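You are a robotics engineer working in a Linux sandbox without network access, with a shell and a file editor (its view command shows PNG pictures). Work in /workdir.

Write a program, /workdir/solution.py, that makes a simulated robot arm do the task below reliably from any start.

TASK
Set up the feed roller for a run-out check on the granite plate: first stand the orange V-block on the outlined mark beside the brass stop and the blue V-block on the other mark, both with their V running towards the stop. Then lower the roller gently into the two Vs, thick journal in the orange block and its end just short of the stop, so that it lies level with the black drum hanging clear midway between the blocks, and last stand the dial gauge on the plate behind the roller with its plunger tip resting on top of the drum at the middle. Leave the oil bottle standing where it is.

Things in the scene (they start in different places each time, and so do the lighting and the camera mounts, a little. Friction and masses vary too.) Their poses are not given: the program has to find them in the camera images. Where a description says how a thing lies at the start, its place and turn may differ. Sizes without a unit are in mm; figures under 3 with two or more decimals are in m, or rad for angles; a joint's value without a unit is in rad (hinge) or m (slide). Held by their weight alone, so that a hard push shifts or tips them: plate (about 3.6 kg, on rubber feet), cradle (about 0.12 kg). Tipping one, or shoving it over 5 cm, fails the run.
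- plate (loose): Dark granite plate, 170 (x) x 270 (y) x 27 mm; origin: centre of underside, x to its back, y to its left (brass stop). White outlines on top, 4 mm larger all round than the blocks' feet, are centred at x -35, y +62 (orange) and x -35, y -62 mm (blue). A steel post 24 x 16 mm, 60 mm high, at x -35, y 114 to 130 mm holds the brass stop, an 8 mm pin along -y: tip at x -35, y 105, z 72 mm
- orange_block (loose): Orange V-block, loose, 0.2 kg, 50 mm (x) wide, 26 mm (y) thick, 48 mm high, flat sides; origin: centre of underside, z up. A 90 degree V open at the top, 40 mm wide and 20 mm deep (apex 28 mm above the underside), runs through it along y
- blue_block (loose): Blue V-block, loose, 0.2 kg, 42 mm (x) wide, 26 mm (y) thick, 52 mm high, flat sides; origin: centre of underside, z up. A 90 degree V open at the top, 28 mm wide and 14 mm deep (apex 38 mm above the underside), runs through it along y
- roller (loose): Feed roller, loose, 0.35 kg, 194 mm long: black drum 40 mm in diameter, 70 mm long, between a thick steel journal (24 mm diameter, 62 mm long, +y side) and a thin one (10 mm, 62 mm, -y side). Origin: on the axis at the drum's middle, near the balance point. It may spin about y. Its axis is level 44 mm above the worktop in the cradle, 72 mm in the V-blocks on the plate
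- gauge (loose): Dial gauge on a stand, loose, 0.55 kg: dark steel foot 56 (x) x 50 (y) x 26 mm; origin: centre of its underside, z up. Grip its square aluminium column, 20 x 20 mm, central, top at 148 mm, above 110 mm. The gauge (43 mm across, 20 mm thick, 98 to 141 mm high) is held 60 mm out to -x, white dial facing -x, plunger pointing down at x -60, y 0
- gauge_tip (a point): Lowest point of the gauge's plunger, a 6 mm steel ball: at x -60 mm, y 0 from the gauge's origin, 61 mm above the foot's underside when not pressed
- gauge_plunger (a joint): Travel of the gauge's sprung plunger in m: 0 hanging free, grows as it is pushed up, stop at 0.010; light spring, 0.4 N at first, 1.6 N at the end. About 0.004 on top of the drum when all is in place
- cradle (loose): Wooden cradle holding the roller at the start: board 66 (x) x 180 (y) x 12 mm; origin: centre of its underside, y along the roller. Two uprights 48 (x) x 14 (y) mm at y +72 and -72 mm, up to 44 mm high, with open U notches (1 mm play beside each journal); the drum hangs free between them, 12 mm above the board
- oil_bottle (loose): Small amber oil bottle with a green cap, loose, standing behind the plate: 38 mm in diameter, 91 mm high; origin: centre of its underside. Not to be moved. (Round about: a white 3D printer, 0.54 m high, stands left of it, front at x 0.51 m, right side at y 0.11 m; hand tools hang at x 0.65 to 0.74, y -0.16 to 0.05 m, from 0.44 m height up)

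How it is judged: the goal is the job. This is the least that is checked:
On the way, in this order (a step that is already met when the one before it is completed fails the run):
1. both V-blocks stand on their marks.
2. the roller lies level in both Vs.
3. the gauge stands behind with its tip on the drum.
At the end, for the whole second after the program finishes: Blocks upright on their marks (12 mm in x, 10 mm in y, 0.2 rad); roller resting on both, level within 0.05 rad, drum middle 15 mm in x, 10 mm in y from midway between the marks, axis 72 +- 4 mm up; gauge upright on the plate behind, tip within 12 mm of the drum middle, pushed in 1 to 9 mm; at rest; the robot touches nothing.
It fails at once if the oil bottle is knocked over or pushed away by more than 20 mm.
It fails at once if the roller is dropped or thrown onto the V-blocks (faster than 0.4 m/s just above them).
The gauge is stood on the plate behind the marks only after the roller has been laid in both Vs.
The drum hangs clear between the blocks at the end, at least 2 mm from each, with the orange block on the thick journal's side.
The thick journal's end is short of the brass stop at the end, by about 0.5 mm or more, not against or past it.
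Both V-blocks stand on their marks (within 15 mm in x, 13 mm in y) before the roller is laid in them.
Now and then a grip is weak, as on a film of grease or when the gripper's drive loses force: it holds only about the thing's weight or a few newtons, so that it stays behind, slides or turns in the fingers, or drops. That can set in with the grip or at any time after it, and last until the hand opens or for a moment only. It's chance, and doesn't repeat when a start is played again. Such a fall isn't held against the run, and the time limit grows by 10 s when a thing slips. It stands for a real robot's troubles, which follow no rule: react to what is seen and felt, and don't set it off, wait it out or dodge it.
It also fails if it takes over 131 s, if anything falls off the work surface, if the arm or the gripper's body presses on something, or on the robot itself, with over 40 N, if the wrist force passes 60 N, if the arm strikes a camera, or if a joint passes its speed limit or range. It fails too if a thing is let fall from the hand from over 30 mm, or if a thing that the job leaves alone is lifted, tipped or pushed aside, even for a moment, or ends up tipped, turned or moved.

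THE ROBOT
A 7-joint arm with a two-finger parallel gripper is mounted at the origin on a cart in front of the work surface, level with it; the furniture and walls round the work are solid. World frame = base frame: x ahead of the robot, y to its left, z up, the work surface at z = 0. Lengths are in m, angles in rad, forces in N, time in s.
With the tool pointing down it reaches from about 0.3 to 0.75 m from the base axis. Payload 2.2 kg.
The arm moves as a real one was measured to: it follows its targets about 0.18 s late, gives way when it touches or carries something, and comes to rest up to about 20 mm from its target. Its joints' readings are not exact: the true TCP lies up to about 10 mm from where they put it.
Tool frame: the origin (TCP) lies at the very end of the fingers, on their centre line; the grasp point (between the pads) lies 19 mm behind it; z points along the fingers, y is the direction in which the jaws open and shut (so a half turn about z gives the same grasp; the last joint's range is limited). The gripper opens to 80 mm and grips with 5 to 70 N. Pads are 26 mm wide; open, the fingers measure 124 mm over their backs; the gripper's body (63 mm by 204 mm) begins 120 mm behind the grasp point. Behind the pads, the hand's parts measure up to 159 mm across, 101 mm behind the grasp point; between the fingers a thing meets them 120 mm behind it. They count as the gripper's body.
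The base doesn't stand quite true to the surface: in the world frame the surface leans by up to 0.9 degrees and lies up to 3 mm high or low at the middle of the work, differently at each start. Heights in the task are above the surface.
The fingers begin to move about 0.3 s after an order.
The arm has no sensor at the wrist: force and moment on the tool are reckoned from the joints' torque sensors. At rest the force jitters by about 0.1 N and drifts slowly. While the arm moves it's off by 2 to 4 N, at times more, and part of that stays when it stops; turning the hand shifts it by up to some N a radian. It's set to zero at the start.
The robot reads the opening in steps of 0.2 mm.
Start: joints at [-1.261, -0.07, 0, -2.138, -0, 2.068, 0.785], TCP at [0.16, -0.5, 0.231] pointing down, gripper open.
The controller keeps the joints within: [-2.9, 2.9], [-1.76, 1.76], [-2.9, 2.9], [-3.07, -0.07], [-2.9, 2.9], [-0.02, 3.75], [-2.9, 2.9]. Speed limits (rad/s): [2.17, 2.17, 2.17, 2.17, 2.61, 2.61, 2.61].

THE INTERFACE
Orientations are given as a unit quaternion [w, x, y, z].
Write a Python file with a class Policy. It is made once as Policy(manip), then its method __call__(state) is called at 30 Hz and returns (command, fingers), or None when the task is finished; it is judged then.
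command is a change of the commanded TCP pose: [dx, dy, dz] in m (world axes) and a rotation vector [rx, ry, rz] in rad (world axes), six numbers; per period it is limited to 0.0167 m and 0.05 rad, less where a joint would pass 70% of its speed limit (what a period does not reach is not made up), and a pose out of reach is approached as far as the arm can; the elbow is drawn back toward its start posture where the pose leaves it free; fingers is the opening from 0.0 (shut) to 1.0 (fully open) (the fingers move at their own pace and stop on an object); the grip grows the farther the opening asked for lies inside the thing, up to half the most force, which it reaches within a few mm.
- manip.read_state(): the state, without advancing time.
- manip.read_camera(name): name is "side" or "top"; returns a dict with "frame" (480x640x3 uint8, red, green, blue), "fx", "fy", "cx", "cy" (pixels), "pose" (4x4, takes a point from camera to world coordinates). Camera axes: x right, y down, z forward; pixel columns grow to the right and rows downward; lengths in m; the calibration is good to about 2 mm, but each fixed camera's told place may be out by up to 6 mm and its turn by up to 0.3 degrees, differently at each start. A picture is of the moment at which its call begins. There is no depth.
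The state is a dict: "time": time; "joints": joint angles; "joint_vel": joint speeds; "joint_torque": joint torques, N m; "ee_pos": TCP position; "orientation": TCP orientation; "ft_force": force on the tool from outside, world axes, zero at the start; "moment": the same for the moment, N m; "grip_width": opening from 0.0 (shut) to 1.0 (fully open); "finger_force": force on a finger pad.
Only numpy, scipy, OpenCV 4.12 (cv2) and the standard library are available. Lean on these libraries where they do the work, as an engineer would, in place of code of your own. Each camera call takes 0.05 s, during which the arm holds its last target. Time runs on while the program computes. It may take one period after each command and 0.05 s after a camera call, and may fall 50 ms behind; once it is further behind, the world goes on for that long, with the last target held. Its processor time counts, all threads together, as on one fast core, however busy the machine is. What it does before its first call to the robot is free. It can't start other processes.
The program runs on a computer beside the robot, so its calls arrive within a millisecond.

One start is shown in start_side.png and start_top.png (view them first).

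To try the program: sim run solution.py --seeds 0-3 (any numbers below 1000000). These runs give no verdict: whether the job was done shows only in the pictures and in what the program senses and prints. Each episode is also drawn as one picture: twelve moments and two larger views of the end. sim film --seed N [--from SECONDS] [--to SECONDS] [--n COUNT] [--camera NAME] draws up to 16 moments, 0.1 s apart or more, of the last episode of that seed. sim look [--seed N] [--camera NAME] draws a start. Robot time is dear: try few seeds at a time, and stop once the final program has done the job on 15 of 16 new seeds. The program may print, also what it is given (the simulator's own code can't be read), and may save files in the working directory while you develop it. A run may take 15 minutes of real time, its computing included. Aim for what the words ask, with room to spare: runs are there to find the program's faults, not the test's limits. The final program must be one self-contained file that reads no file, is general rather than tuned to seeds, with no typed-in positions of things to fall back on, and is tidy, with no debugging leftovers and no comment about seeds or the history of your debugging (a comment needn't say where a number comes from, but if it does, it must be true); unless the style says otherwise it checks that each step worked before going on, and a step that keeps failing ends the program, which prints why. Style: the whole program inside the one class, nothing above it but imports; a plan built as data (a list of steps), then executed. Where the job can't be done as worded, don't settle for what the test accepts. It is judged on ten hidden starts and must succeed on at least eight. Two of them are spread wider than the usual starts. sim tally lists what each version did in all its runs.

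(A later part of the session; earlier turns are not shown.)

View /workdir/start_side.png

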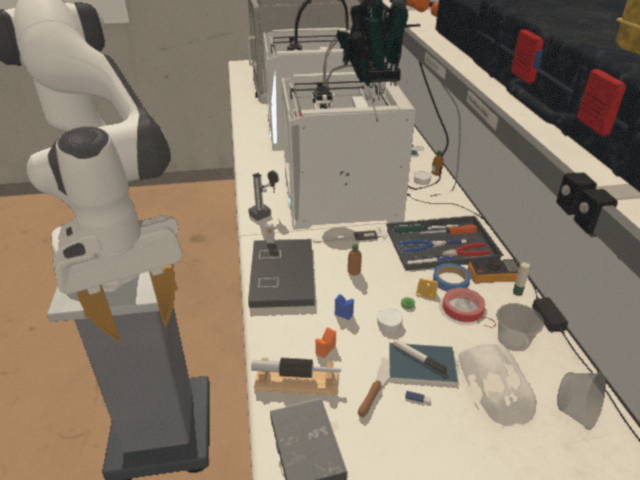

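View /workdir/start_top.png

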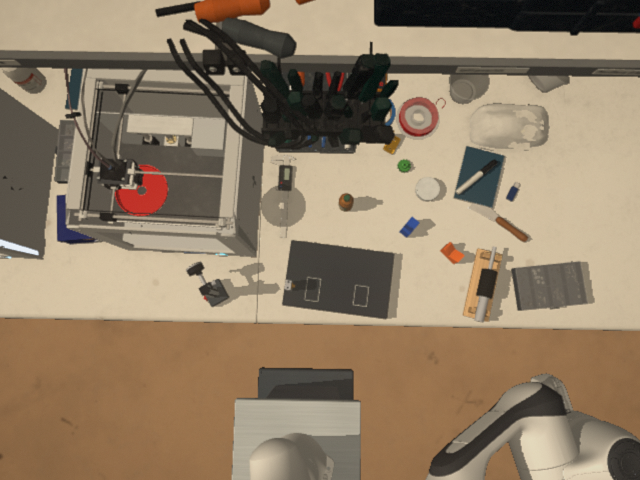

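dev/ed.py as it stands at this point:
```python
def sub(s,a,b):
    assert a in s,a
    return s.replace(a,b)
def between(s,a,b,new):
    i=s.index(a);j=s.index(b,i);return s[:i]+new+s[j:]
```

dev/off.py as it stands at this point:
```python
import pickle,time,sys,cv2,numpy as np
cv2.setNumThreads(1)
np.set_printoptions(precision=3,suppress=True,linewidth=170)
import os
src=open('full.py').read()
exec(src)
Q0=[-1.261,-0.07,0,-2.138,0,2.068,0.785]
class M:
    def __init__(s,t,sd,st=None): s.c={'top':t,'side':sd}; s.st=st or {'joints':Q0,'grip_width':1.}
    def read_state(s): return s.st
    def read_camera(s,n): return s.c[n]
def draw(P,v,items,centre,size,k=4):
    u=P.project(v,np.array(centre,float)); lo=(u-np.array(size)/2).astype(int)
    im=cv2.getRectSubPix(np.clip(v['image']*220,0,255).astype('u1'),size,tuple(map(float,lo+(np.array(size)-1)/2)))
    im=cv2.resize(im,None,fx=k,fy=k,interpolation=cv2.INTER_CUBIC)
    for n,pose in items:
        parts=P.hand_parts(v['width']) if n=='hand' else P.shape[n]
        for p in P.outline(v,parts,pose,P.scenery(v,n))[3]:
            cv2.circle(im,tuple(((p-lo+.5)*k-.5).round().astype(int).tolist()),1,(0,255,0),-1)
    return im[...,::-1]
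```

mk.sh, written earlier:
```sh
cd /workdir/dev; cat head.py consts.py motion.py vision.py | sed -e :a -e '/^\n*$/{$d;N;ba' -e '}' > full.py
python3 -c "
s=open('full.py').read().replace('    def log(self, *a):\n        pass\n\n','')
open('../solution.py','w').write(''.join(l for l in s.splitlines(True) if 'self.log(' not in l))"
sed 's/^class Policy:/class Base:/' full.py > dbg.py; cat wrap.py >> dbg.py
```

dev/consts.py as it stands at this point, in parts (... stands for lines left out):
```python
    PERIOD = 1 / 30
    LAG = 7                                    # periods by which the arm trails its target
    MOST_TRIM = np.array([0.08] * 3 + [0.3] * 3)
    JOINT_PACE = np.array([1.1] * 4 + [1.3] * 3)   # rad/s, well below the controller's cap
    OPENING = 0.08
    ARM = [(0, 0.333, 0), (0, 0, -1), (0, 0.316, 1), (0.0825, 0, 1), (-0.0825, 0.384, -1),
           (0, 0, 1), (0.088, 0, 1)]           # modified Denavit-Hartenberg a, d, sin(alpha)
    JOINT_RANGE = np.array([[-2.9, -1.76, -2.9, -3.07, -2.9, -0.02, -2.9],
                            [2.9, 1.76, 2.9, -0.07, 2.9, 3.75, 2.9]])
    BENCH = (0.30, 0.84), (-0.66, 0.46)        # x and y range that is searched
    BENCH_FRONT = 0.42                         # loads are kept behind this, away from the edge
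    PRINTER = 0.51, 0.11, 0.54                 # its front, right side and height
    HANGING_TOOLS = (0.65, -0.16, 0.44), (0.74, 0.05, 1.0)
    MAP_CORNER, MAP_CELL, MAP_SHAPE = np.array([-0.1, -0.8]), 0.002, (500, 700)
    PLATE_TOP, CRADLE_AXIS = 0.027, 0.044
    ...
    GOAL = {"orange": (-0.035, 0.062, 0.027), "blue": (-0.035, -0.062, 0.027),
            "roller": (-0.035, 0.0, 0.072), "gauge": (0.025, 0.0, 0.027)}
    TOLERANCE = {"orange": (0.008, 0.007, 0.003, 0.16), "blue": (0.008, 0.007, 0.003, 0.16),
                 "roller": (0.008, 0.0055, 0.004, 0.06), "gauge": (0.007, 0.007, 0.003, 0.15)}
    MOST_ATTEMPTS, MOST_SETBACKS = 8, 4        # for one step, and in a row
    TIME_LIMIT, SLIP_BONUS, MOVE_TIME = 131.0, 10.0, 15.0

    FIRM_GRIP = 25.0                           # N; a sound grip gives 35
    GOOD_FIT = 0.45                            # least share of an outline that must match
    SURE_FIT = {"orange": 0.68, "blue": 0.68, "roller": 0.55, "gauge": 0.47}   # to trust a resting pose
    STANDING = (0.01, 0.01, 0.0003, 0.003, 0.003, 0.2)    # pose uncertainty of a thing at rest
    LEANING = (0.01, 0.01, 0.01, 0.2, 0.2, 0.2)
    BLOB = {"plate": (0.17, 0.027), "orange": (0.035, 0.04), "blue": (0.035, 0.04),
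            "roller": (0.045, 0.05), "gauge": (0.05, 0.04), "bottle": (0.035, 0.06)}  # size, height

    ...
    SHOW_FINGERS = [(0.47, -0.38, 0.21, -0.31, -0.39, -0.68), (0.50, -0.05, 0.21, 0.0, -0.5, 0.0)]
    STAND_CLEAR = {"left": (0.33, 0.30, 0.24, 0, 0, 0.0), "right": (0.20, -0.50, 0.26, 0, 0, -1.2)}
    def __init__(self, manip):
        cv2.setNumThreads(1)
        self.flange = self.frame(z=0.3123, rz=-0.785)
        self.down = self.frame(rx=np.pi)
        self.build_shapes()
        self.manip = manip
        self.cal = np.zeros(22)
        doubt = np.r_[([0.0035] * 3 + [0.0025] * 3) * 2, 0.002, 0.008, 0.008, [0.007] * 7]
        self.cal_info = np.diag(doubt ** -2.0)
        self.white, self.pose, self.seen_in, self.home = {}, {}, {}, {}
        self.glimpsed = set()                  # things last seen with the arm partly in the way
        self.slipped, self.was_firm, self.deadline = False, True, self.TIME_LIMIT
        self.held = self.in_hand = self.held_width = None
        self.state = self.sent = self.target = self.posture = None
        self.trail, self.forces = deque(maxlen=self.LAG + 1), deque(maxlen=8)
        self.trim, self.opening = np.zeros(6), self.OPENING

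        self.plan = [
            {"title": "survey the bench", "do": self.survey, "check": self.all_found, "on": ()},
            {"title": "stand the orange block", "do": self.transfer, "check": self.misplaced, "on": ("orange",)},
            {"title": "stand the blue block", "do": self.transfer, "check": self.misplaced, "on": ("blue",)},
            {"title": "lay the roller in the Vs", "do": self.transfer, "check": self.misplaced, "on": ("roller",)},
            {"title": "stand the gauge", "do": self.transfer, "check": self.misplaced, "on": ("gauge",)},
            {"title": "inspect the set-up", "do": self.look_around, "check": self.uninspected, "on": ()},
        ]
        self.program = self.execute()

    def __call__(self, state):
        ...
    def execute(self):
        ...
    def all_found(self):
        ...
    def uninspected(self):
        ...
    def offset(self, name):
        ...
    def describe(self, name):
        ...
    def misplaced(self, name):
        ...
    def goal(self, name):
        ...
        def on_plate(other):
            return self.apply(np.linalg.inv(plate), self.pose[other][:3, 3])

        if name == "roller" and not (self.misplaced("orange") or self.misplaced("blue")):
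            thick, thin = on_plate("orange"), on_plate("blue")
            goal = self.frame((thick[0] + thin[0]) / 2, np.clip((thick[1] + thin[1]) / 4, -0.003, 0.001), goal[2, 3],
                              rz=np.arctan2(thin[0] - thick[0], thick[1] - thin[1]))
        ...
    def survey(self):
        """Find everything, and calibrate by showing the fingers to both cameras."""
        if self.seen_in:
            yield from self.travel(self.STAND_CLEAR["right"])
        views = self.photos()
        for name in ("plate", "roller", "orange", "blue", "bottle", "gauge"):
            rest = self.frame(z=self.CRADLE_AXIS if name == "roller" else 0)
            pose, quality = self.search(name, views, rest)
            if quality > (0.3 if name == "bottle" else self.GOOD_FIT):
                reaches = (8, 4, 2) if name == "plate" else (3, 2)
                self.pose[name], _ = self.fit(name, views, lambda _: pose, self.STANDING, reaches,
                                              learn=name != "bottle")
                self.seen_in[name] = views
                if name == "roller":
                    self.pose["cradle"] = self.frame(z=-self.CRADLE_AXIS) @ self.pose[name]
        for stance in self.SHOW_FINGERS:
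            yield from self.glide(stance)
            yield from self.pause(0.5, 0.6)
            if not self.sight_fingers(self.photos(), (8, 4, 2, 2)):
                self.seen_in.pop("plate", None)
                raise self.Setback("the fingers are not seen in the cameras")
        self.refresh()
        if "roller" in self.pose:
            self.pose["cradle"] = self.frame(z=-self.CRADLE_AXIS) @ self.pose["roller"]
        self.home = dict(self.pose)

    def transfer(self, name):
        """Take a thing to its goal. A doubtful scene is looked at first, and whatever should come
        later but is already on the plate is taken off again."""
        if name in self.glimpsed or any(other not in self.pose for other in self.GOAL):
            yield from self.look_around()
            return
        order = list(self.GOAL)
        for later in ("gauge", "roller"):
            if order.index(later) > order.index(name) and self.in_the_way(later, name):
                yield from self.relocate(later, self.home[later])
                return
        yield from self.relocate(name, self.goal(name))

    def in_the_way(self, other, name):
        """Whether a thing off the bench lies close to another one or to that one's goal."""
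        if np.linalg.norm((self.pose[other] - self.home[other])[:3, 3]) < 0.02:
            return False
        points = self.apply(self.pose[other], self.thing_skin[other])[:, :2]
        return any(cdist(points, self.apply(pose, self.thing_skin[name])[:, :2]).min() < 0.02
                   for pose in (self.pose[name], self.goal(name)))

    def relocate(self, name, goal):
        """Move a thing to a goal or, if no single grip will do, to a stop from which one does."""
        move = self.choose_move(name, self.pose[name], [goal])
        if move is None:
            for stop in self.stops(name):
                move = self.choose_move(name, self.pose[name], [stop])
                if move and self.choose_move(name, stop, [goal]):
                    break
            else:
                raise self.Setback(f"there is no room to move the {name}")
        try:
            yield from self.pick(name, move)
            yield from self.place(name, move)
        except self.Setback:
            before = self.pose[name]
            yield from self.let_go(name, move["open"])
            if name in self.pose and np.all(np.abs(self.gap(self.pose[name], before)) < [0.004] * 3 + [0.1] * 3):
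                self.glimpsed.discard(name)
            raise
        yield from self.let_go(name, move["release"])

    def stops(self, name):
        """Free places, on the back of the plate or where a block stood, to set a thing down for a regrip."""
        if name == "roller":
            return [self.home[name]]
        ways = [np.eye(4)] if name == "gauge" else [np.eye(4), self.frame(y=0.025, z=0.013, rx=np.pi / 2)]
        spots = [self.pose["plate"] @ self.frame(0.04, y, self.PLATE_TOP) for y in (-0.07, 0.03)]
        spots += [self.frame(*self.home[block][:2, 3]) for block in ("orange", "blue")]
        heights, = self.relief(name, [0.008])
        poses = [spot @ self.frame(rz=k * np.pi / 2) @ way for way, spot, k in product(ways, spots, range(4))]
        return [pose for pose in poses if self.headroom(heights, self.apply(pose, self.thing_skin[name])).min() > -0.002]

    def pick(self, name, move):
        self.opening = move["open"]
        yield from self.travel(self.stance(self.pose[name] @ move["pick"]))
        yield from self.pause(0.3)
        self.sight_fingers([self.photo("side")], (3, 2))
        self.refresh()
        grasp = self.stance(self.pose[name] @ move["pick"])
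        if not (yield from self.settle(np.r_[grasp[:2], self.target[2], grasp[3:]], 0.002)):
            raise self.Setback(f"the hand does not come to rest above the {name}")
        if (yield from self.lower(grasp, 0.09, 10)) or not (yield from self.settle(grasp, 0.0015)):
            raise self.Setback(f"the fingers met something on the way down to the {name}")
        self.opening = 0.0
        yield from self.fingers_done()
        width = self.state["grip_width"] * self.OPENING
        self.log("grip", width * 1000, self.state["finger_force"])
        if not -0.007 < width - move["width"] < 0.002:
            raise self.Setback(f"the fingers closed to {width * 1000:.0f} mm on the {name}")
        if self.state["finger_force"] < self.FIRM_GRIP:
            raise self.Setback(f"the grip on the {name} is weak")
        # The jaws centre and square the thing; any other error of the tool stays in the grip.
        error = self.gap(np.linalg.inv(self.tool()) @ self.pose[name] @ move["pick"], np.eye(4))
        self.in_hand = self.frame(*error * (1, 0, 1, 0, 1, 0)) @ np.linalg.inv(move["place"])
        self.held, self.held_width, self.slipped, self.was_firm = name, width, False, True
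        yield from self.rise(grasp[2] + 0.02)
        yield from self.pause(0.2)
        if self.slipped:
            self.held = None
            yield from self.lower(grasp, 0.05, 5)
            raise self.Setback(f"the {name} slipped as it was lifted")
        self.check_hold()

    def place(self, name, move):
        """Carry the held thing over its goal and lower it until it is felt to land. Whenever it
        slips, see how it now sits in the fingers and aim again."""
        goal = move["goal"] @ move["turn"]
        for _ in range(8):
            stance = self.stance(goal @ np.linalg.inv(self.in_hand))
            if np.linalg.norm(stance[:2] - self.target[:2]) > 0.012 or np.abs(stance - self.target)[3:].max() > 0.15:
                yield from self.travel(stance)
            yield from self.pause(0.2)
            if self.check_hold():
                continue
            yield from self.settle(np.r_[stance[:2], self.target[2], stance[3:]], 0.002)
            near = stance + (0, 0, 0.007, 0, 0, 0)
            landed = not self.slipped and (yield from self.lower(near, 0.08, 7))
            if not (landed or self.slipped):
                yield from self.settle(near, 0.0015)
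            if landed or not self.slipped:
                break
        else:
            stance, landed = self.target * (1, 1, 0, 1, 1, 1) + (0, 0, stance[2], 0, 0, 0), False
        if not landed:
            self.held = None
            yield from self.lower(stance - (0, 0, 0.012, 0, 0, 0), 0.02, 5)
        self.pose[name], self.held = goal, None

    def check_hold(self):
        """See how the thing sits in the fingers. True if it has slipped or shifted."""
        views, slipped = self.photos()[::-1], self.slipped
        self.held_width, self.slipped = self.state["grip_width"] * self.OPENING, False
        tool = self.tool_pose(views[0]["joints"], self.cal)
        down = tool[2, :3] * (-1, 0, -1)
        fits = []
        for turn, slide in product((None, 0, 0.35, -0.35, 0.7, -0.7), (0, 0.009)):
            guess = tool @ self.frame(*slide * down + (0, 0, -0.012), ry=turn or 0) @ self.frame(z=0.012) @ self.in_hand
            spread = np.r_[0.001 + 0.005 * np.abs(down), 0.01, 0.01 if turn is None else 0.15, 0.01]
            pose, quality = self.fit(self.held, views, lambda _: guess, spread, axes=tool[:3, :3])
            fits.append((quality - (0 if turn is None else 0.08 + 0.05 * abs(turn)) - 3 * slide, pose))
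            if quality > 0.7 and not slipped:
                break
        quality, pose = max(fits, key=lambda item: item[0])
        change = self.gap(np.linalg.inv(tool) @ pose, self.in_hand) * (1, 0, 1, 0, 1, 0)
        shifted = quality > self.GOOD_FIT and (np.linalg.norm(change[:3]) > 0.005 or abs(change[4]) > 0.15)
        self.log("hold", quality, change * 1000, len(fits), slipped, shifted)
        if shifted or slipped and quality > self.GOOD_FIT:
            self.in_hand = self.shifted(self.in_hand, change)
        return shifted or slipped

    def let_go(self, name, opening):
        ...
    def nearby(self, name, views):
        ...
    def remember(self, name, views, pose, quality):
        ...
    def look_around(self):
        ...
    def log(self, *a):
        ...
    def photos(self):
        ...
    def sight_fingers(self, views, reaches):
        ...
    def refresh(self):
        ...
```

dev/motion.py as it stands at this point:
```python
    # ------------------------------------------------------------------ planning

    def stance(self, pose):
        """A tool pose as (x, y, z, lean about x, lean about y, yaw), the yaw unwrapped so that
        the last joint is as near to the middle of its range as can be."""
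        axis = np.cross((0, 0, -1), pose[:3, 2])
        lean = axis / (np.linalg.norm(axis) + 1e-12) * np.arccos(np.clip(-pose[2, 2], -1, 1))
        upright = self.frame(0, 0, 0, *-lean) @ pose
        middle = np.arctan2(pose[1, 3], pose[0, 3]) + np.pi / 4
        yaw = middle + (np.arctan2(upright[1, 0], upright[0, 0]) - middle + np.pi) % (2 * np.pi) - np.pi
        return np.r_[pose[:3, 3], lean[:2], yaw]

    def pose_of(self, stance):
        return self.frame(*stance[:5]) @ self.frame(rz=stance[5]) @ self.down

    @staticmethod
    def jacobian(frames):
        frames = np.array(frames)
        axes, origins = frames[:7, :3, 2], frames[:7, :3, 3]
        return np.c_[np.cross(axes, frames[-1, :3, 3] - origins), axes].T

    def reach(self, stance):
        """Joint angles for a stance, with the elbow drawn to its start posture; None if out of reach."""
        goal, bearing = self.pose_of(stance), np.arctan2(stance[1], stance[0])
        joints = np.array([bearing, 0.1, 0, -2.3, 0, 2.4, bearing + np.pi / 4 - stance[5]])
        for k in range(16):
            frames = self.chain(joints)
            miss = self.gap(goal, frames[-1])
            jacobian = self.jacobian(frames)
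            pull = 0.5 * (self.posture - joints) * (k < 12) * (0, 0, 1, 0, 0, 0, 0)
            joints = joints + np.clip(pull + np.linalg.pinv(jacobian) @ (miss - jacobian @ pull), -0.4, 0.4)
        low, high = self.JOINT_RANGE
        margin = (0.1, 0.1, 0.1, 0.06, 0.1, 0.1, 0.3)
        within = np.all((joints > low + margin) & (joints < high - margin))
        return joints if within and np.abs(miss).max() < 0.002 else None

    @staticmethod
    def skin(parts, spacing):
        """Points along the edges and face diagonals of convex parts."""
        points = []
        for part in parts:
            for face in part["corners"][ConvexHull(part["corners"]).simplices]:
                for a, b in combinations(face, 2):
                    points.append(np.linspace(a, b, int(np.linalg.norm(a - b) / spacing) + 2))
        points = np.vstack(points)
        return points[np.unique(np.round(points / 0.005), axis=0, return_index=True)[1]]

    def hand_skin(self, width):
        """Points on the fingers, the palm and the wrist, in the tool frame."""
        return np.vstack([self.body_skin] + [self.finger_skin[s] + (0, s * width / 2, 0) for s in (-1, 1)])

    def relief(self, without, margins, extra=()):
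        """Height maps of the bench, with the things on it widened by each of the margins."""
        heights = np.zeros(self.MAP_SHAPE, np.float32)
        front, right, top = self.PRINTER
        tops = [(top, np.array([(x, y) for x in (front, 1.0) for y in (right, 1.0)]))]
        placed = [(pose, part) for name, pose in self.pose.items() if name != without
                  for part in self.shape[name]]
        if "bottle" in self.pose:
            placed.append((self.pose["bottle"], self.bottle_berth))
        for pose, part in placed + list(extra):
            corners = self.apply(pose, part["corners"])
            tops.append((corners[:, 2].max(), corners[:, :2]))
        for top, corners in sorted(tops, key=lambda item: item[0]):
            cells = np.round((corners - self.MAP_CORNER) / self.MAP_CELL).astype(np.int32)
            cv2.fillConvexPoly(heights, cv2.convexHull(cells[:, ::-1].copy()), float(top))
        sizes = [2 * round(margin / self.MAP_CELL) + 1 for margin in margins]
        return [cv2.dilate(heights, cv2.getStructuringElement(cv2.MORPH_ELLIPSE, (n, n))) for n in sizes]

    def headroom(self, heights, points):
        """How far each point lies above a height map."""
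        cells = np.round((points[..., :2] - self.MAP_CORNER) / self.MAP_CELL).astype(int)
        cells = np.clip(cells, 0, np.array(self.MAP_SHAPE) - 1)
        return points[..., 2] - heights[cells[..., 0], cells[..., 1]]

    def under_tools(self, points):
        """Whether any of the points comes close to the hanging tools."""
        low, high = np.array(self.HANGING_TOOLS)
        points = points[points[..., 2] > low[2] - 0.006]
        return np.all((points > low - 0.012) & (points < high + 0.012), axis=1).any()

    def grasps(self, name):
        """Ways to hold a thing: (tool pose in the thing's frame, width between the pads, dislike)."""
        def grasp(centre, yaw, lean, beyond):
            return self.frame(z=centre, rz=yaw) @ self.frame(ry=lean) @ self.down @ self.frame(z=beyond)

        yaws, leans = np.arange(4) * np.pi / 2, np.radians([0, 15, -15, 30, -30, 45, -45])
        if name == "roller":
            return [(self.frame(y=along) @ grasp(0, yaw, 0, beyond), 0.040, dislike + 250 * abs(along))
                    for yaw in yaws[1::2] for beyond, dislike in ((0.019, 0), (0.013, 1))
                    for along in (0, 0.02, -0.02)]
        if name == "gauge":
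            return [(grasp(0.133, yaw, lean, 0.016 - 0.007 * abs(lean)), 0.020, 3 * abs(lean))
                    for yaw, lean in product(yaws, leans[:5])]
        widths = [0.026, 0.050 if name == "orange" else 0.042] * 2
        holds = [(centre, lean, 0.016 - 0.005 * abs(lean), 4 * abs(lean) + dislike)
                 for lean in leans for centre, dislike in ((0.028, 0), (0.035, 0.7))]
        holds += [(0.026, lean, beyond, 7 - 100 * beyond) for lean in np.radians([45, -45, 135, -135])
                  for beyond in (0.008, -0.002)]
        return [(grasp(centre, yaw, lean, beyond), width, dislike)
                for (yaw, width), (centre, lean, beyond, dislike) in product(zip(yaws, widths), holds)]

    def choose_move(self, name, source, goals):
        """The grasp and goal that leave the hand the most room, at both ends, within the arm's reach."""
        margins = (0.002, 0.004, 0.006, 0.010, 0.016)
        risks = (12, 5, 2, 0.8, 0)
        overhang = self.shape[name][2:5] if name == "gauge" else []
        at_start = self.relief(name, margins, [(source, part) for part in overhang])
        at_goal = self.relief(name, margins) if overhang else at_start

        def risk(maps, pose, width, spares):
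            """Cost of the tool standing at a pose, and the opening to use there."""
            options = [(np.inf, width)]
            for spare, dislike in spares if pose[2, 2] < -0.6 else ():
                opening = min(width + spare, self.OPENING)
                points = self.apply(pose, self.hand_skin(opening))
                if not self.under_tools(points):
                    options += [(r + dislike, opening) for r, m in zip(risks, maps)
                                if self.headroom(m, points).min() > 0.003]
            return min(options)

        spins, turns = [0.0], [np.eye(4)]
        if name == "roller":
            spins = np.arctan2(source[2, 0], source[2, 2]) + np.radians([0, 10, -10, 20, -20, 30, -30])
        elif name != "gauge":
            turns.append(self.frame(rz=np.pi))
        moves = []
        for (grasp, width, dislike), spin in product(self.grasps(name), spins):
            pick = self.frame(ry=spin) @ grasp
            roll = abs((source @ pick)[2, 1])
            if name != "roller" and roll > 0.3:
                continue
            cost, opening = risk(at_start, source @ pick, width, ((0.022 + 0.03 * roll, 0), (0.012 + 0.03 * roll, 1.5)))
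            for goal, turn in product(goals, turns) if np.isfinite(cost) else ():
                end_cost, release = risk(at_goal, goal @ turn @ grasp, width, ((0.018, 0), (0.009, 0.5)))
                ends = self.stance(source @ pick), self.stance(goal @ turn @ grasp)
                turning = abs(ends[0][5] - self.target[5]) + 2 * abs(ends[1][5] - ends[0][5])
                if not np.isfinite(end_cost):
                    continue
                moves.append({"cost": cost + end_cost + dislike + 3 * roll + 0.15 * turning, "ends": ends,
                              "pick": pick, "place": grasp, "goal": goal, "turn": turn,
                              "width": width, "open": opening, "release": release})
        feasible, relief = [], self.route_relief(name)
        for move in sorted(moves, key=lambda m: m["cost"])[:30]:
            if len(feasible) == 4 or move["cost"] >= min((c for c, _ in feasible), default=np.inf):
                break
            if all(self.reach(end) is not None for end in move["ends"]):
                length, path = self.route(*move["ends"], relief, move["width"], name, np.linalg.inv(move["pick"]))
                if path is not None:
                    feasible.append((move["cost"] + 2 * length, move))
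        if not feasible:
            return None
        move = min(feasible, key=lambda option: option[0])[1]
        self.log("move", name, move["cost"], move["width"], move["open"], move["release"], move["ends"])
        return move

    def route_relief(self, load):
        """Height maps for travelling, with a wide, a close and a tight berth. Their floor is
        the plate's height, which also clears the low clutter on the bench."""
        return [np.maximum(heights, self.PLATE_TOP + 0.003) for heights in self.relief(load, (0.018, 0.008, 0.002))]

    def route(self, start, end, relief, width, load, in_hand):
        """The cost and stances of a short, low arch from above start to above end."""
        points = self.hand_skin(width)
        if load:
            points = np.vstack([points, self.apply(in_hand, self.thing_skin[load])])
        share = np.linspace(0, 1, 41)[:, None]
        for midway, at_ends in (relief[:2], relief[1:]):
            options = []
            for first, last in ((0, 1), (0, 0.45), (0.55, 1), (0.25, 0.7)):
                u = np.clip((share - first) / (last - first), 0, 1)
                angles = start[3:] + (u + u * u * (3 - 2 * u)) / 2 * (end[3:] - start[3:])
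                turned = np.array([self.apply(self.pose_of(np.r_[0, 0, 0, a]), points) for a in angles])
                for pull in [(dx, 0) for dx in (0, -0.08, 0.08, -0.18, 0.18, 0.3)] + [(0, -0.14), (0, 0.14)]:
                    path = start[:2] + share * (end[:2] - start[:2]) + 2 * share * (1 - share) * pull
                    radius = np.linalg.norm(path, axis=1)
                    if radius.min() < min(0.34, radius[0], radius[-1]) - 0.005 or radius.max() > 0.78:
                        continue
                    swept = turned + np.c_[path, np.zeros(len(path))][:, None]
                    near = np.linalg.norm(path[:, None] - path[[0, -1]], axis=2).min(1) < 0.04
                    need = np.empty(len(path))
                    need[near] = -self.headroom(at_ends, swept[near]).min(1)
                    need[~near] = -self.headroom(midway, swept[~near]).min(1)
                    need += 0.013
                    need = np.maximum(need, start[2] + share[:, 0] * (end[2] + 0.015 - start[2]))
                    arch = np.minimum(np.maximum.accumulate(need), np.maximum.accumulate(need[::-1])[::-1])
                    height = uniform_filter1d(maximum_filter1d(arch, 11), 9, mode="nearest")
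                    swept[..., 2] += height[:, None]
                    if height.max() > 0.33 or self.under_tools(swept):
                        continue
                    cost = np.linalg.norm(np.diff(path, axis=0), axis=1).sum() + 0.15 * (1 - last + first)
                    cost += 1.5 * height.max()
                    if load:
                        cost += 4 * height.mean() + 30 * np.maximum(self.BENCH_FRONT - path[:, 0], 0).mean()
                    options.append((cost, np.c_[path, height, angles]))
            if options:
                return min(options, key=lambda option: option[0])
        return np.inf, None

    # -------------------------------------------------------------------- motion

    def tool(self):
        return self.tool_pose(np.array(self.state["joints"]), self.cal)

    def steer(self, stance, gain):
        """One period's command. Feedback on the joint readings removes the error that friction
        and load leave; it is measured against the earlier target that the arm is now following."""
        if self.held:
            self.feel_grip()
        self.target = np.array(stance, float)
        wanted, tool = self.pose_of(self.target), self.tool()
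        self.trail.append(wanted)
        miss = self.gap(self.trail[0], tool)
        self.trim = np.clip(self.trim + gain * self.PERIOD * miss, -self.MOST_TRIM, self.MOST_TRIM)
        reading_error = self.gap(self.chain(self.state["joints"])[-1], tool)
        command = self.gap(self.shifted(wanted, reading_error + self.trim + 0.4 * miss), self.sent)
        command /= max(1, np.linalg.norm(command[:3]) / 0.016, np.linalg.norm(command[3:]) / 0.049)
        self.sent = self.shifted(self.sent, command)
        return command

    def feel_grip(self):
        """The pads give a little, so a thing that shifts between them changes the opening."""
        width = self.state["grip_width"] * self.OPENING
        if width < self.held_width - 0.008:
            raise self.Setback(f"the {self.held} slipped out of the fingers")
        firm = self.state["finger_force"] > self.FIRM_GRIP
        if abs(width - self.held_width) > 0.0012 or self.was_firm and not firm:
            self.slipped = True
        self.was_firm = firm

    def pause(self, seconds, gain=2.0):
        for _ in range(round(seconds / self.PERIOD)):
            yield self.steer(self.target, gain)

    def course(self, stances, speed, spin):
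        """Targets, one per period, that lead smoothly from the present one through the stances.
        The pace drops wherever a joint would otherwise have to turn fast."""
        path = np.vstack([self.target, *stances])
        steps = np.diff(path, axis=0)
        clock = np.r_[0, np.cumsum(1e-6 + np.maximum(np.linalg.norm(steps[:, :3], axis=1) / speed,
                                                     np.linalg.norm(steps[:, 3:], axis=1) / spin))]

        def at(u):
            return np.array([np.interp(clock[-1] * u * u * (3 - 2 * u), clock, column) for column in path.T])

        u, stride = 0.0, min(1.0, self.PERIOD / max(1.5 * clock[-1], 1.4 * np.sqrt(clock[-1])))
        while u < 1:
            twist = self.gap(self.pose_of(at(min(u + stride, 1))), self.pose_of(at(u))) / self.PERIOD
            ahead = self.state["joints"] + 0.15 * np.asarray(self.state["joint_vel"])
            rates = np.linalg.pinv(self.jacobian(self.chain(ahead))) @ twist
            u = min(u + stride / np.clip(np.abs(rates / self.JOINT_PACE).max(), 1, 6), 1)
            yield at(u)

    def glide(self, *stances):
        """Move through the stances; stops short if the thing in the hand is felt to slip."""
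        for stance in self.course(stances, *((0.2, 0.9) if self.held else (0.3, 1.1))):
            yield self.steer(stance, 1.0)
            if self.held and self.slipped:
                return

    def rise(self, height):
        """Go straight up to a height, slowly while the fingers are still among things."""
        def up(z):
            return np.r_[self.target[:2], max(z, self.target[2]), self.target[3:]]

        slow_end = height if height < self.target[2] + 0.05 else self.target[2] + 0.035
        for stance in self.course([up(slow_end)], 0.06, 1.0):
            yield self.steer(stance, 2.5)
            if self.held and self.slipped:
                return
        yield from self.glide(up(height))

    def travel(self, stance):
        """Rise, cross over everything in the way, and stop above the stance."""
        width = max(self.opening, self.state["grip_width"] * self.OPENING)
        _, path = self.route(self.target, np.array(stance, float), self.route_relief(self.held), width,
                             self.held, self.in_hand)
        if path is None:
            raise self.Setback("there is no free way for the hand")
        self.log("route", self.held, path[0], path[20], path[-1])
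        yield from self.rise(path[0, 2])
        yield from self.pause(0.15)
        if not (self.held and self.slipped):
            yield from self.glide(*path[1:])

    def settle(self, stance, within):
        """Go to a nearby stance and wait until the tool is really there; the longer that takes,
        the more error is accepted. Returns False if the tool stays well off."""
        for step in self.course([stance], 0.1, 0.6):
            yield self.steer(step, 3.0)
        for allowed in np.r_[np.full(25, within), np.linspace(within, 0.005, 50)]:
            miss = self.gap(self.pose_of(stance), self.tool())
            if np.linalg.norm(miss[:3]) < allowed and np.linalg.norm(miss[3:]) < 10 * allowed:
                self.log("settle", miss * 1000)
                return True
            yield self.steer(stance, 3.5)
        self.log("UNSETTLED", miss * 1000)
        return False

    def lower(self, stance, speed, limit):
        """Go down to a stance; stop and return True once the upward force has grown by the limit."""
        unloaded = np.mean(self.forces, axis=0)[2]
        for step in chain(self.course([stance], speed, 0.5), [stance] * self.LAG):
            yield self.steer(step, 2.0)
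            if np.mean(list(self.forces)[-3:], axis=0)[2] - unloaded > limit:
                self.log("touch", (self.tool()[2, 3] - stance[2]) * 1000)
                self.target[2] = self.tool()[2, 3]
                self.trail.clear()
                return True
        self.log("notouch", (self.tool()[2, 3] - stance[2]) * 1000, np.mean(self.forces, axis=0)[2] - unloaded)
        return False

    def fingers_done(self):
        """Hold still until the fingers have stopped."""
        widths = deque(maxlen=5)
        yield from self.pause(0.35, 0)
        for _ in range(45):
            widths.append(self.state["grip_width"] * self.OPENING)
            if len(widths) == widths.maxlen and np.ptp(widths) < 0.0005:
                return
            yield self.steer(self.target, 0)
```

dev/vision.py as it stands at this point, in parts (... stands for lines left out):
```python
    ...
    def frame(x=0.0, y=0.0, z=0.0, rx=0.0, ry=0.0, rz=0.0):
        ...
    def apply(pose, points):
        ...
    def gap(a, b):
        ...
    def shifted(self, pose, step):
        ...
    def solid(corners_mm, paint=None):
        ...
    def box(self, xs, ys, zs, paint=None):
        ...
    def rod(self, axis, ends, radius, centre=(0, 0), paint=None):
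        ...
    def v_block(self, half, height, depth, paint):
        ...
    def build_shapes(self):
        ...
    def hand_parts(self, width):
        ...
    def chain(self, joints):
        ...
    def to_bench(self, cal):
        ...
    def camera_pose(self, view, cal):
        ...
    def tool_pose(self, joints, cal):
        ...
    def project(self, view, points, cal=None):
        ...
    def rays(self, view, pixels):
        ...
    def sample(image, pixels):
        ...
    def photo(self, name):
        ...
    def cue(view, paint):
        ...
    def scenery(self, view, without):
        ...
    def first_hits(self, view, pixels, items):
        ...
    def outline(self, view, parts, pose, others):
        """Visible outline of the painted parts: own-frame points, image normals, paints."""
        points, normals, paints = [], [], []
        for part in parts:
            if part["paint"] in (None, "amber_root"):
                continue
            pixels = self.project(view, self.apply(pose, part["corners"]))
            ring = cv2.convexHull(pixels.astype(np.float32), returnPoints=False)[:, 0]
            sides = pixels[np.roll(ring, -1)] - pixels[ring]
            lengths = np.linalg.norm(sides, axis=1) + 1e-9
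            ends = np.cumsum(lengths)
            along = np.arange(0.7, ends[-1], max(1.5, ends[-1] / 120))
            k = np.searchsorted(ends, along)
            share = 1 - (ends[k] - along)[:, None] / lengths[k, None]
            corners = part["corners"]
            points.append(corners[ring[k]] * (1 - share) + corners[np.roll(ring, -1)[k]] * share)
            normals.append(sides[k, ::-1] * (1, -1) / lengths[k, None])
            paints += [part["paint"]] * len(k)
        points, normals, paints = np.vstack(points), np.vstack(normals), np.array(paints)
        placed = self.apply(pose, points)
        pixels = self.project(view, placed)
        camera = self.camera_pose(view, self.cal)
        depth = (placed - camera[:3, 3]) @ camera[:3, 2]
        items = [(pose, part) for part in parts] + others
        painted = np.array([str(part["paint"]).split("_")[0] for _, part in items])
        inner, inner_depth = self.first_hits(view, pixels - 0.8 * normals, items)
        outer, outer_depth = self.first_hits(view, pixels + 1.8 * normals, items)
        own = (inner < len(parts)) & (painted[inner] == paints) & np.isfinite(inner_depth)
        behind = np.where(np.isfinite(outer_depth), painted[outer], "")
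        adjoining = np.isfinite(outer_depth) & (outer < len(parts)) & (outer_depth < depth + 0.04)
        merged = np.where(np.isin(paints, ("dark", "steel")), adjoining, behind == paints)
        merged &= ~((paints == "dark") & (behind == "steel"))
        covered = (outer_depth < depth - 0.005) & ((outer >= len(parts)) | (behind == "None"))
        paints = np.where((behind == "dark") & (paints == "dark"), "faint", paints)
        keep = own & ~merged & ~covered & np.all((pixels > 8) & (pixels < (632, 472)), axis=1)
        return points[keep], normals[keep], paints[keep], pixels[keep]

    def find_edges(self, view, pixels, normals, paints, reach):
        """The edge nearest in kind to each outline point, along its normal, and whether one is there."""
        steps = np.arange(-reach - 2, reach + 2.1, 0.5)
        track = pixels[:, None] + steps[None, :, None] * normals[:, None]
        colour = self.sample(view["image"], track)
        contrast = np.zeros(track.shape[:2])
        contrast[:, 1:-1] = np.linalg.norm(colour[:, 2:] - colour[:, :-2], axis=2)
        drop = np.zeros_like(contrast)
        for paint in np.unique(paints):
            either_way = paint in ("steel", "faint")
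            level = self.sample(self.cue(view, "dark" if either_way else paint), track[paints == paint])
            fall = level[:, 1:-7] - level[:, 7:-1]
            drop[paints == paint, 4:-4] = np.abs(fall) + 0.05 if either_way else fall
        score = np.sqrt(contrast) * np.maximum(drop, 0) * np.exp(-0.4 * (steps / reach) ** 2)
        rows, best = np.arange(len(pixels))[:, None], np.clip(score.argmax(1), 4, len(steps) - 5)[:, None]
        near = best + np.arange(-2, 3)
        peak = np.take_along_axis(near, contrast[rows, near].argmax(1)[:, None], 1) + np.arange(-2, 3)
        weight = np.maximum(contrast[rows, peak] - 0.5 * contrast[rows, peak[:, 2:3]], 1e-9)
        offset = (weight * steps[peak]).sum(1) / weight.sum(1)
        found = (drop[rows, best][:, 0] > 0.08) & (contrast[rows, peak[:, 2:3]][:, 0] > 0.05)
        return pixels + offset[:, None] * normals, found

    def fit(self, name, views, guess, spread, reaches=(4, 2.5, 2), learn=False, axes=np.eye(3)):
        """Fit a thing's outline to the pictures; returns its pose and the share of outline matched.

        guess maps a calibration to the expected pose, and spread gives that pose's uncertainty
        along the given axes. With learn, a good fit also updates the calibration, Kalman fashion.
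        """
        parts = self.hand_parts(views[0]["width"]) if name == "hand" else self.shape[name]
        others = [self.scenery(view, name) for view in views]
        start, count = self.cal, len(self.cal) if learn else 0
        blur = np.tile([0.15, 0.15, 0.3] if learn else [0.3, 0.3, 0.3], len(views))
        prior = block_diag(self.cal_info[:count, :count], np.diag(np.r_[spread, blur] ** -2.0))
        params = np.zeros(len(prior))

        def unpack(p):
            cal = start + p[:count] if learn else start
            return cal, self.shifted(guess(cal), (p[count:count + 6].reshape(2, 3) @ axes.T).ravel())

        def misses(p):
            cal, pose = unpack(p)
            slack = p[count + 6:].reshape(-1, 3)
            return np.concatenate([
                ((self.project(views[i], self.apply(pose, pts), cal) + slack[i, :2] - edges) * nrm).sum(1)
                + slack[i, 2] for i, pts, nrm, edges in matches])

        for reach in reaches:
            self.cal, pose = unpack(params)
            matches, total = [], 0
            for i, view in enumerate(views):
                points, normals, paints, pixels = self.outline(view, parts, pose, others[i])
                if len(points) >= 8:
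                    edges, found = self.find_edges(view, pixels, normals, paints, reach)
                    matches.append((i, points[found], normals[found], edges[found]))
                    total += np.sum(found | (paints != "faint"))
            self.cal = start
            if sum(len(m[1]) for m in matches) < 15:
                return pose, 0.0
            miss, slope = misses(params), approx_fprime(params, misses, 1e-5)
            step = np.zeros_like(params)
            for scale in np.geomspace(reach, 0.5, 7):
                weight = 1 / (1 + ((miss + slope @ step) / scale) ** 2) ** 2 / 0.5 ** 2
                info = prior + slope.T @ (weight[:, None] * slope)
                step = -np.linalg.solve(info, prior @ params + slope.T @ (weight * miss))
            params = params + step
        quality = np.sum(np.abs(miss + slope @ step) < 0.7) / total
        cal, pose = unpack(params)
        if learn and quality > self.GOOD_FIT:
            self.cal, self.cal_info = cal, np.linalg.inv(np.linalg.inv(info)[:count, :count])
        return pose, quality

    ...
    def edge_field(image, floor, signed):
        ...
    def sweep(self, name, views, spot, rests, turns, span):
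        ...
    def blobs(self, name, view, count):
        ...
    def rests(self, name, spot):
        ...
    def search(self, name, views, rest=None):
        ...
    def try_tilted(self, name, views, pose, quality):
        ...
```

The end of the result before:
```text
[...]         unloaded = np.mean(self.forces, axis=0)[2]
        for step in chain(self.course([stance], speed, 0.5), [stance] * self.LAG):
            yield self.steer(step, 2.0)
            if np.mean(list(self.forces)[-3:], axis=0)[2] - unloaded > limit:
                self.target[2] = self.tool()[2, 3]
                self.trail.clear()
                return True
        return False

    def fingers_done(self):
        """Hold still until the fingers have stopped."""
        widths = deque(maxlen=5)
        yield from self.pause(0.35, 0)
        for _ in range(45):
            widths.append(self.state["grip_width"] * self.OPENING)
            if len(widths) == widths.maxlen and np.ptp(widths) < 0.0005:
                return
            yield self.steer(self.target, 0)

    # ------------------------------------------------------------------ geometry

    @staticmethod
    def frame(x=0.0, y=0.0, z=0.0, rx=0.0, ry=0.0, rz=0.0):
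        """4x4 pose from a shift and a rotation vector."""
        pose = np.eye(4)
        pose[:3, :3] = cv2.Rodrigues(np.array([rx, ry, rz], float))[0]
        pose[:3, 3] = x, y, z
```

```bash
cd /workdir/dev; sed -i 's/self\.chain(/self.arm_frames(/g; s/def chain(/def arm_frames(/' consts.py motion.py vision.py; python3 - <<'E'
from ed import *
s=open('consts.py').read()
s=between(s,"        try:\n            yield from self.pick(","    def stops(",'''        before = self.pose[name]
        try:
            yield from self.pick(name, move)
            yield from self.place(name, move)
        except self.Setback:
            if self.held:
                yield from self.abandon()
            yield from self.let_go(name, move["open"])
            if name in self.pose and np.all(np.abs(self.gap(self.pose[name], before)) < [0.004] * 3 + [0.1] * 3):
                self.glimpsed.discard(name)
            raise
        yield from self.let_go(name, move["release"])

    def abandon(self):
        """Give up a carry: if the thing is still in the fingers, set it down where it is."""
        name, self.held = self.held, None
        del self.pose[name]
        if self.grip_width() < self.held_width - self.EMPTY:
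            self.deadline += self.SLIP_BONUS
        else:
            lowest = self.apply(self.tool() @ self.in_hand, self.thing_skin[name])[:, 2].min()
            yield from self.lower(self.target - (0, 0, lowest + 0.002, 0, 0, 0), 0.04, 6)

''')
s=between(s,"        for _ in range(8):","    def check_hold",'''        for _ in range(8):
            stance = self.stance(goal @ np.linalg.inv(self.in_hand))
            if np.linalg.norm((stance - self.target)[:2]) > 0.012 or np.abs(stance - self.target)[3:].max() > 0.15:
                yield from self.travel(stance)
            yield from self.pause(0.2)
            if self.check_hold():
                continue
            yield from self.settle(np.r_[stance[:2], self.target[2], stance[3:]], 0.002)
            near = stance + (0, 0, 0.007, 0, 0, 0)
            if self.slipped:
                continue
            if (yield from self.lower(near, 0.08, 7)):
                yield from self.pause(0.4, 0)
                break
            yield from self.settle(near, 0.0015)
            if not self.slipped:
                break
        else:
            raise self.Setback(f"the {name} keeps slipping")
        self.pose[name], self.held = goal, None
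        yield from self.lower(stance - (0, 0, 0.012, 0, 0, 0), 0.02, 5)

''')
s=sub(s,'''        if self.held:
            del self.pose[name]
            self.deadline += self.SLIP_BONUS
        self.held, self.opening = None, opening
''','''        self.opening = opening
''')
s=s.replace('self.state["grip_width"] * self.OPENING','self.grip_width()')
s=sub(s,"    GOOD_FIT =","    EMPTY = 0.008                              # closing this much further means the thing is gone\n    GOOD_FIT =")
s=sub(s,'''                self.seen_in[name] = views
                if name == "roller":
                    self.pose["cradle"] = self.frame(z=-self.CRADLE_AXIS) @ self.pose[name]
''','''                self.seen_in[name] = views
                self.note_start()
''')
s=sub(s,'''        self.refresh()
        if "roller" in self.pose:
''','''        self.refresh()
        self.note_start()

    def note_start(self):
        """Remember where things began; the cradle stands under the roller."""
        if "roller" in self.pose:
''')
s=sub(s,"    def pick(self, name, move):\n",'    def pick(self, name, move):\n        """Grip a thing and lift it a little; if it slips, put it straight back."""\n')
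s=sub(s,'"""Whether a thing off the bench lies close to another one or to that one\'s goal."""','"""Whether other has left its start and now lies close to a thing or to that thing\'s goal."""')
s=sub(s,"later but is already on the plate is taken off again","later but lies in the way is first taken back to its start")
s=sub(s,"""            goal = self.frame((thick[0] + thin[0]) / 2, np.clip((thick[1] + thin[1]) / 4, -0.003, 0.001), goal[2, 3],
""","""            x, y, _ = (thick + thin) / 2
            goal = self.frame(x, np.clip(y / 2, -0.003, 0.001), goal[2, 3],
""")
s=sub(s,"""        return [pose for pose in poses if self.headroom(heights, self.apply(pose, self.thing_skin[name])).min() > -0.002]""","""        return [pose for pose in poses
                if self.headroom(heights, self.apply(pose, self.thing_skin[name])).min() > -0.002]""")
s=sub(s,"""            guess = tool @ self.frame(*slide * down + (0, 0, -0.012), ry=turn or 0) @ self.frame(z=0.012) @ self.in_hand
""","""            about_pads = self.frame(*slide * down + (0, 0, -0.012), ry=turn or 0) @ self.frame(z=0.012)
            guess = tool @ about_pads @ self.in_hand
""")
s=s.replace("self.choose_move(name, self.pose[name], [goal])","self.choose_move(name, self.pose[name], goal)").replace("self.pose[name], [stop])","self.pose[name], stop)").replace("stop, [goal])","stop, goal)")
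s=sub(s,'goal = move["goal"] @ move["turn"]','goal = move["goal"]')
s=sub(s,"        self.cal = np.zeros(22)\n","        self.cal = np.zeros(22)                # see the calibration section\n")
open('consts.py','w').write(s)

s=open('motion.py').read()
s=s.replace('self.state["grip_width"] * self.OPENING','self.grip_width()')
s=sub(s,"    def steer(",'    def grip_width(self):\n        return self.state["grip_width"] * self.OPENING\n\n    def steer(')
s=sub(s,"self.held_width - 0.008","self.held_width - self.EMPTY")
s=sub(s,"def choose_move(self, name, source, goals):","def choose_move(self, name, source, goal):")
s=sub(s,'"""The grasp and goal that leave the hand the most room, at both ends, within the arm\'s reach."""','"""The grasp that leaves the hand the most room at both ends and allows a low carry, or None."""')
s=between(s,"        spins, turns = [0.0]","    def route_relief",'''        spins, goals = [0.0], [goal]
        if name == "roller":
            spins = np.arctan2(source[2, 0], source[2, 2]) + np.radians([0, 10, -10, 20, -20, 30, -30])
        elif name != "gauge":
            goals.append(goal @ self.frame(rz=np.pi))
        moves = []
        for (grasp, width, dislike), spin in product(self.grasps(name), spins):
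            pick = self.frame(ry=spin) @ grasp
            roll = abs((source @ pick)[2, 1])
            if name != "roller" and roll > 0.3:
                continue
            spares = (0.022 + 0.03 * roll, 0), (0.012 + 0.03 * roll, 1.5)
            cost, opening = risk(at_start, source @ pick, width, spares)
            for end in goals if np.isfinite(cost) else ():
                end_cost, release = risk(at_goal, end @ grasp, width, ((0.018, 0), (0.009, 0.5)))
                if np.isfinite(end_cost):
                    ends = self.stance(source @ pick), self.stance(end @ grasp)
                    turning = abs(ends[0][5] - self.target[5]) + 2 * abs(ends[1][5] - ends[0][5])
                    moves.append({"cost": cost + end_cost + dislike + 3 * roll + 0.15 * turning,
                                  "ends": ends, "pick": pick, "place": grasp, "goal": end,
                                  "width": width, "open": opening, "release": release})
        best, least, routed = None, np.inf, 0
        berths = self.berths(name)[:2]
        for move in sorted(moves, key=lambda m: m["cost"])[:30]:
            if routed == 4 or move["cost"] >= least:
                break
            if all(self.reach(end) is not None for end in move["ends"]):
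                length, path = self.route(*move["ends"], berths, move["width"], name, np.linalg.inv(move["pick"]))
                routed += path is not None
                if move["cost"] + 2 * length < least:
                    best, least = move, move["cost"] + 2 * length
        self.log("move", name, *[best[k] for k in ("cost", "width", "open", "release", "ends")] if best else [])
        return best

''')
s=between(s,"    def route_relief","    def route(",'''    def berths(self, load):
        """Ever tighter limits for travelling: height maps for midway and for the ends, and the
        room left to the hanging tools. The maps' floor, the plate's height, clears low clutter."""
        wide, close, tight = (np.maximum(heights, self.PLATE_TOP + 0.003)
                              for heights in self.relief(load, (0.018, 0.008, 0.002)))
        return [(wide, close, 0.012), (close, tight, 0.012), (tight, tight, 0.002)]

''')
s=sub(s,"def route(self, start, end, relief,","def route(self, start, end, berths,")
s=sub(s,"for midway, at_ends in (relief[:2], relief[1:]):","for midway, at_ends, room in berths:")
s=sub(s,"self.under_tools(swept)","self.under_tools(swept, room)")
s=sub(s,"def under_tools(self, points):","def under_tools(self, points, room=0.012):")
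s=sub(s,"low[2] - 0.006]","low[2] - room / 2]");s=sub(s,"(points > low - 0.012) & (points < high + 0.012)","(points > low - room) & (points < high + room)")
s=sub(s,"self.route_relief(self.held)","self.berths(self.held)")
open('motion.py','w').write(s)
s=open('vision.py').read()
s=sub(s,'"""The edge nearest in kind to each outline point, along its normal, and whether one is there."""','"""The best edge along each outline point\'s normal, to a fraction of a pixel, and whether one is there."""')
s=sub(s,"""        own = (inner <""","""        # Drop points that are hidden or lie against a like part; dark on dark may show either way round.
        own = (inner <""")
s=sub(s,"""        blur = np.tile(""","""        # Each view also gets a small free shift and outline swelling, which soak up systematic error.
        blur = np.tile(""")
open('vision.py','w').write(s)
E
sh mk.sh; cat > t9.py <<'E'
from off import *
from multiprocessing import Pool
from scipy.spatial.distance import cdist
def job(i):
    rng=np.random.default_rng(i);U=rng.uniform;P=Policy(None);P.posture=np.array(Q0);P.target=np.array(P.SHOW_FINGERS[1]);F=P.frame
    sk={n:P.skin(P.shape[n],.008) for n in P.shape}
    def put(n,f,gap):
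        for _ in range(300):
            p=f();a=P.apply(p,sk[n])[:,:2]
            if a[:,0].min()<.345 or ((a[:,0]>.485)&(a[:,1]>.085)).any(): continue
            if 'plate' in P.pose and np.all(np.abs(P.apply(np.linalg.inv(P.pose['plate']),p[:3,3])[:2])<(.085,.135)): continue
            if all(cdist(a,P.apply(q,sk[m])[:,:2]).min()>gap for m,q in P.pose.items()): P.pose[n]=p;return True
    put('plate',lambda:F(U(.43,.58),U(-.17,-.03),rz=U(-.25,.25)),0)
    if not put('cradle',lambda:F(U(.44,.55),U(-.5,-.29),rz=U(.7,2.0)),.02): return None
    P.pose['roller']=F(z=.044)@P.pose['cradle'];put('bottle',lambda:F(U(.6,.78),U(-.22,-.08)),.025)
    left=rng.integers(3)
    for k,n in enumerate(('gauge','orange','blue')):
        if not put(n,(lambda:F(U(.36,.47),U(.14,.32),rz=U(0,6.3))) if k==left else (lambda:F(U(.38,.68),U(-.42,-.2),rz=U(0,6.3))),.02): return None
    P.home=dict(P.pose);out=[]
    for n in P.GOAL:
        m=P.choose_move(n,P.pose[n],P.goal(n));tag=''
        if m is None:
            t0=time.process_time();tag='NONE'
            for st in P.stops(n):
                m=P.choose_move(n,P.pose[n],st)
                if m and P.choose_move(n,st,P.goal(n)): tag='regrip';break
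            tag+=' %.1fs'%(time.process_time()-t0)
        elif m['cost']>9: tag='tight %.0f'%m['cost']
        if m and P.route(P.target,m['ends'][0],P.berths(None),m['open'],None,None)[1] is None: tag+=' NOAPPROACH'
        if tag: out.append((i,n,tag,P.pose[n][:2,3].round(3),round(np.degrees(P.gap(P.pose[n],np.eye(4))[5])),P.pose['plate'][:2,3].round(3),P.pose['gauge'][:2,3].round(3)))
        P.pose[n]=P.goal(n)
        if m: P.target=m['ends'][1].copy();P.target[2]=P.apply(P.pose[n],sk[n])[:,2].max()+.04
    if P.route(P.target,np.array(P.STAND_CLEAR['left']),P.berths(None),.05,None,None)[1] is None: out.append((i,'NOPARK'))
    return out
R=[r for r in Pool(4).map(job,range(200)) if r is not None];print(len(R))
for r in R:
    for x in r: print(*x)
E
OMP_NUM_THREADS=1 python3 t9.py
```

```text
200
1 gauge tight 14 [0.389 0.275] 101 [ 0.572 -0.126] [0.389 0.275]
2 blue NONE 3.7s [ 0.669 -0.407] 75 [ 0.469 -0.128] [ 0.61 -0.33]
8 gauge NONE 2.9s [ 0.677 -0.394] 135 [ 0.496 -0.118] [ 0.677 -0.394]
16 orange  NOAPPROACH [ 0.675 -0.274] 59 [ 0.515 -0.11 ] [ 0.621 -0.379]
16 blue  NOAPPROACH [0.403 0.19 ] -15 [ 0.515 -0.11 ] [ 0.621 -0.379]
17 NOPARK
21 blue  NOAPPROACH [0.431 0.315] -104 [ 0.547 -0.085] [ 0.636 -0.266]
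23 blue  NOAPPROACH [0.444 0.292] -20 [ 0.534 -0.08 ] [ 0.385 -0.276]
24 orange NONE 5.7s [ 0.663 -0.413] -70 [ 0.48  -0.113] [ 0.626 -0.263]
34 gauge NONE 2.5s [ 0.663 -0.416] -143 [ 0.528 -0.102] [ 0.663 -0.416]
41 blue NONE 7.3s [ 0.678 -0.402] -155 [ 0.507 -0.086] [0.444 0.168]
64 NOPARK
86 orange NONE 4.9s [ 0.667 -0.413] 24 [ 0.522 -0.145] [ 0.672 -0.257]
116 gauge regrip 0.4s [ 0.667 -0.381] 113 [ 0.573 -0.099] [ 0.667 -0.381]
127 gauge regrip 0.5s [0.395 0.245] 152 [ 0.567 -0.126] [0.395 0.245]
129 gauge NONE 2.5s [ 0.67  -0.403] -166 [ 0.488 -0.137] [ 0.67  -0.403]
133 gauge NONE 1.2s [ 0.677 -0.389] 58 [ 0.576 -0.098] [ 0.677 -0.389]
134 gauge regrip 0.3s [0.398 0.249] 129 [ 0.575 -0.099] [0.398 0.249]
138 blue NONE 7.0s [ 0.669 -0.409] -167 [ 0.516 -0.06 ] [0.432 0.205]
140 gauge NONE 2.3s [ 0.674 -0.398] -104 [ 0.53  -0.083] [ 0.674 -0.398]
147 gauge NONE 1.9s [ 0.662 -0.416] -96 [ 0.578 -0.061] [ 0.662 -0.416]
156 gauge regrip 0.6s [0.434 0.283] -112 [ 0.57  -0.067] [0.434 0.283]
163 gauge NONE 2.7s [ 0.676 -0.414] -30 [ 0.551 -0.166] [ 0.676 -0.414]
182 blue NONE 8.3s [ 0.678 -0.416] -28 [ 0.455 -0.125] [0.445 0.291]
186 orange regrip 4.7s [ 0.674 -0.393] 93 [ 0.512 -0.081] [0.396 0.301]
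```

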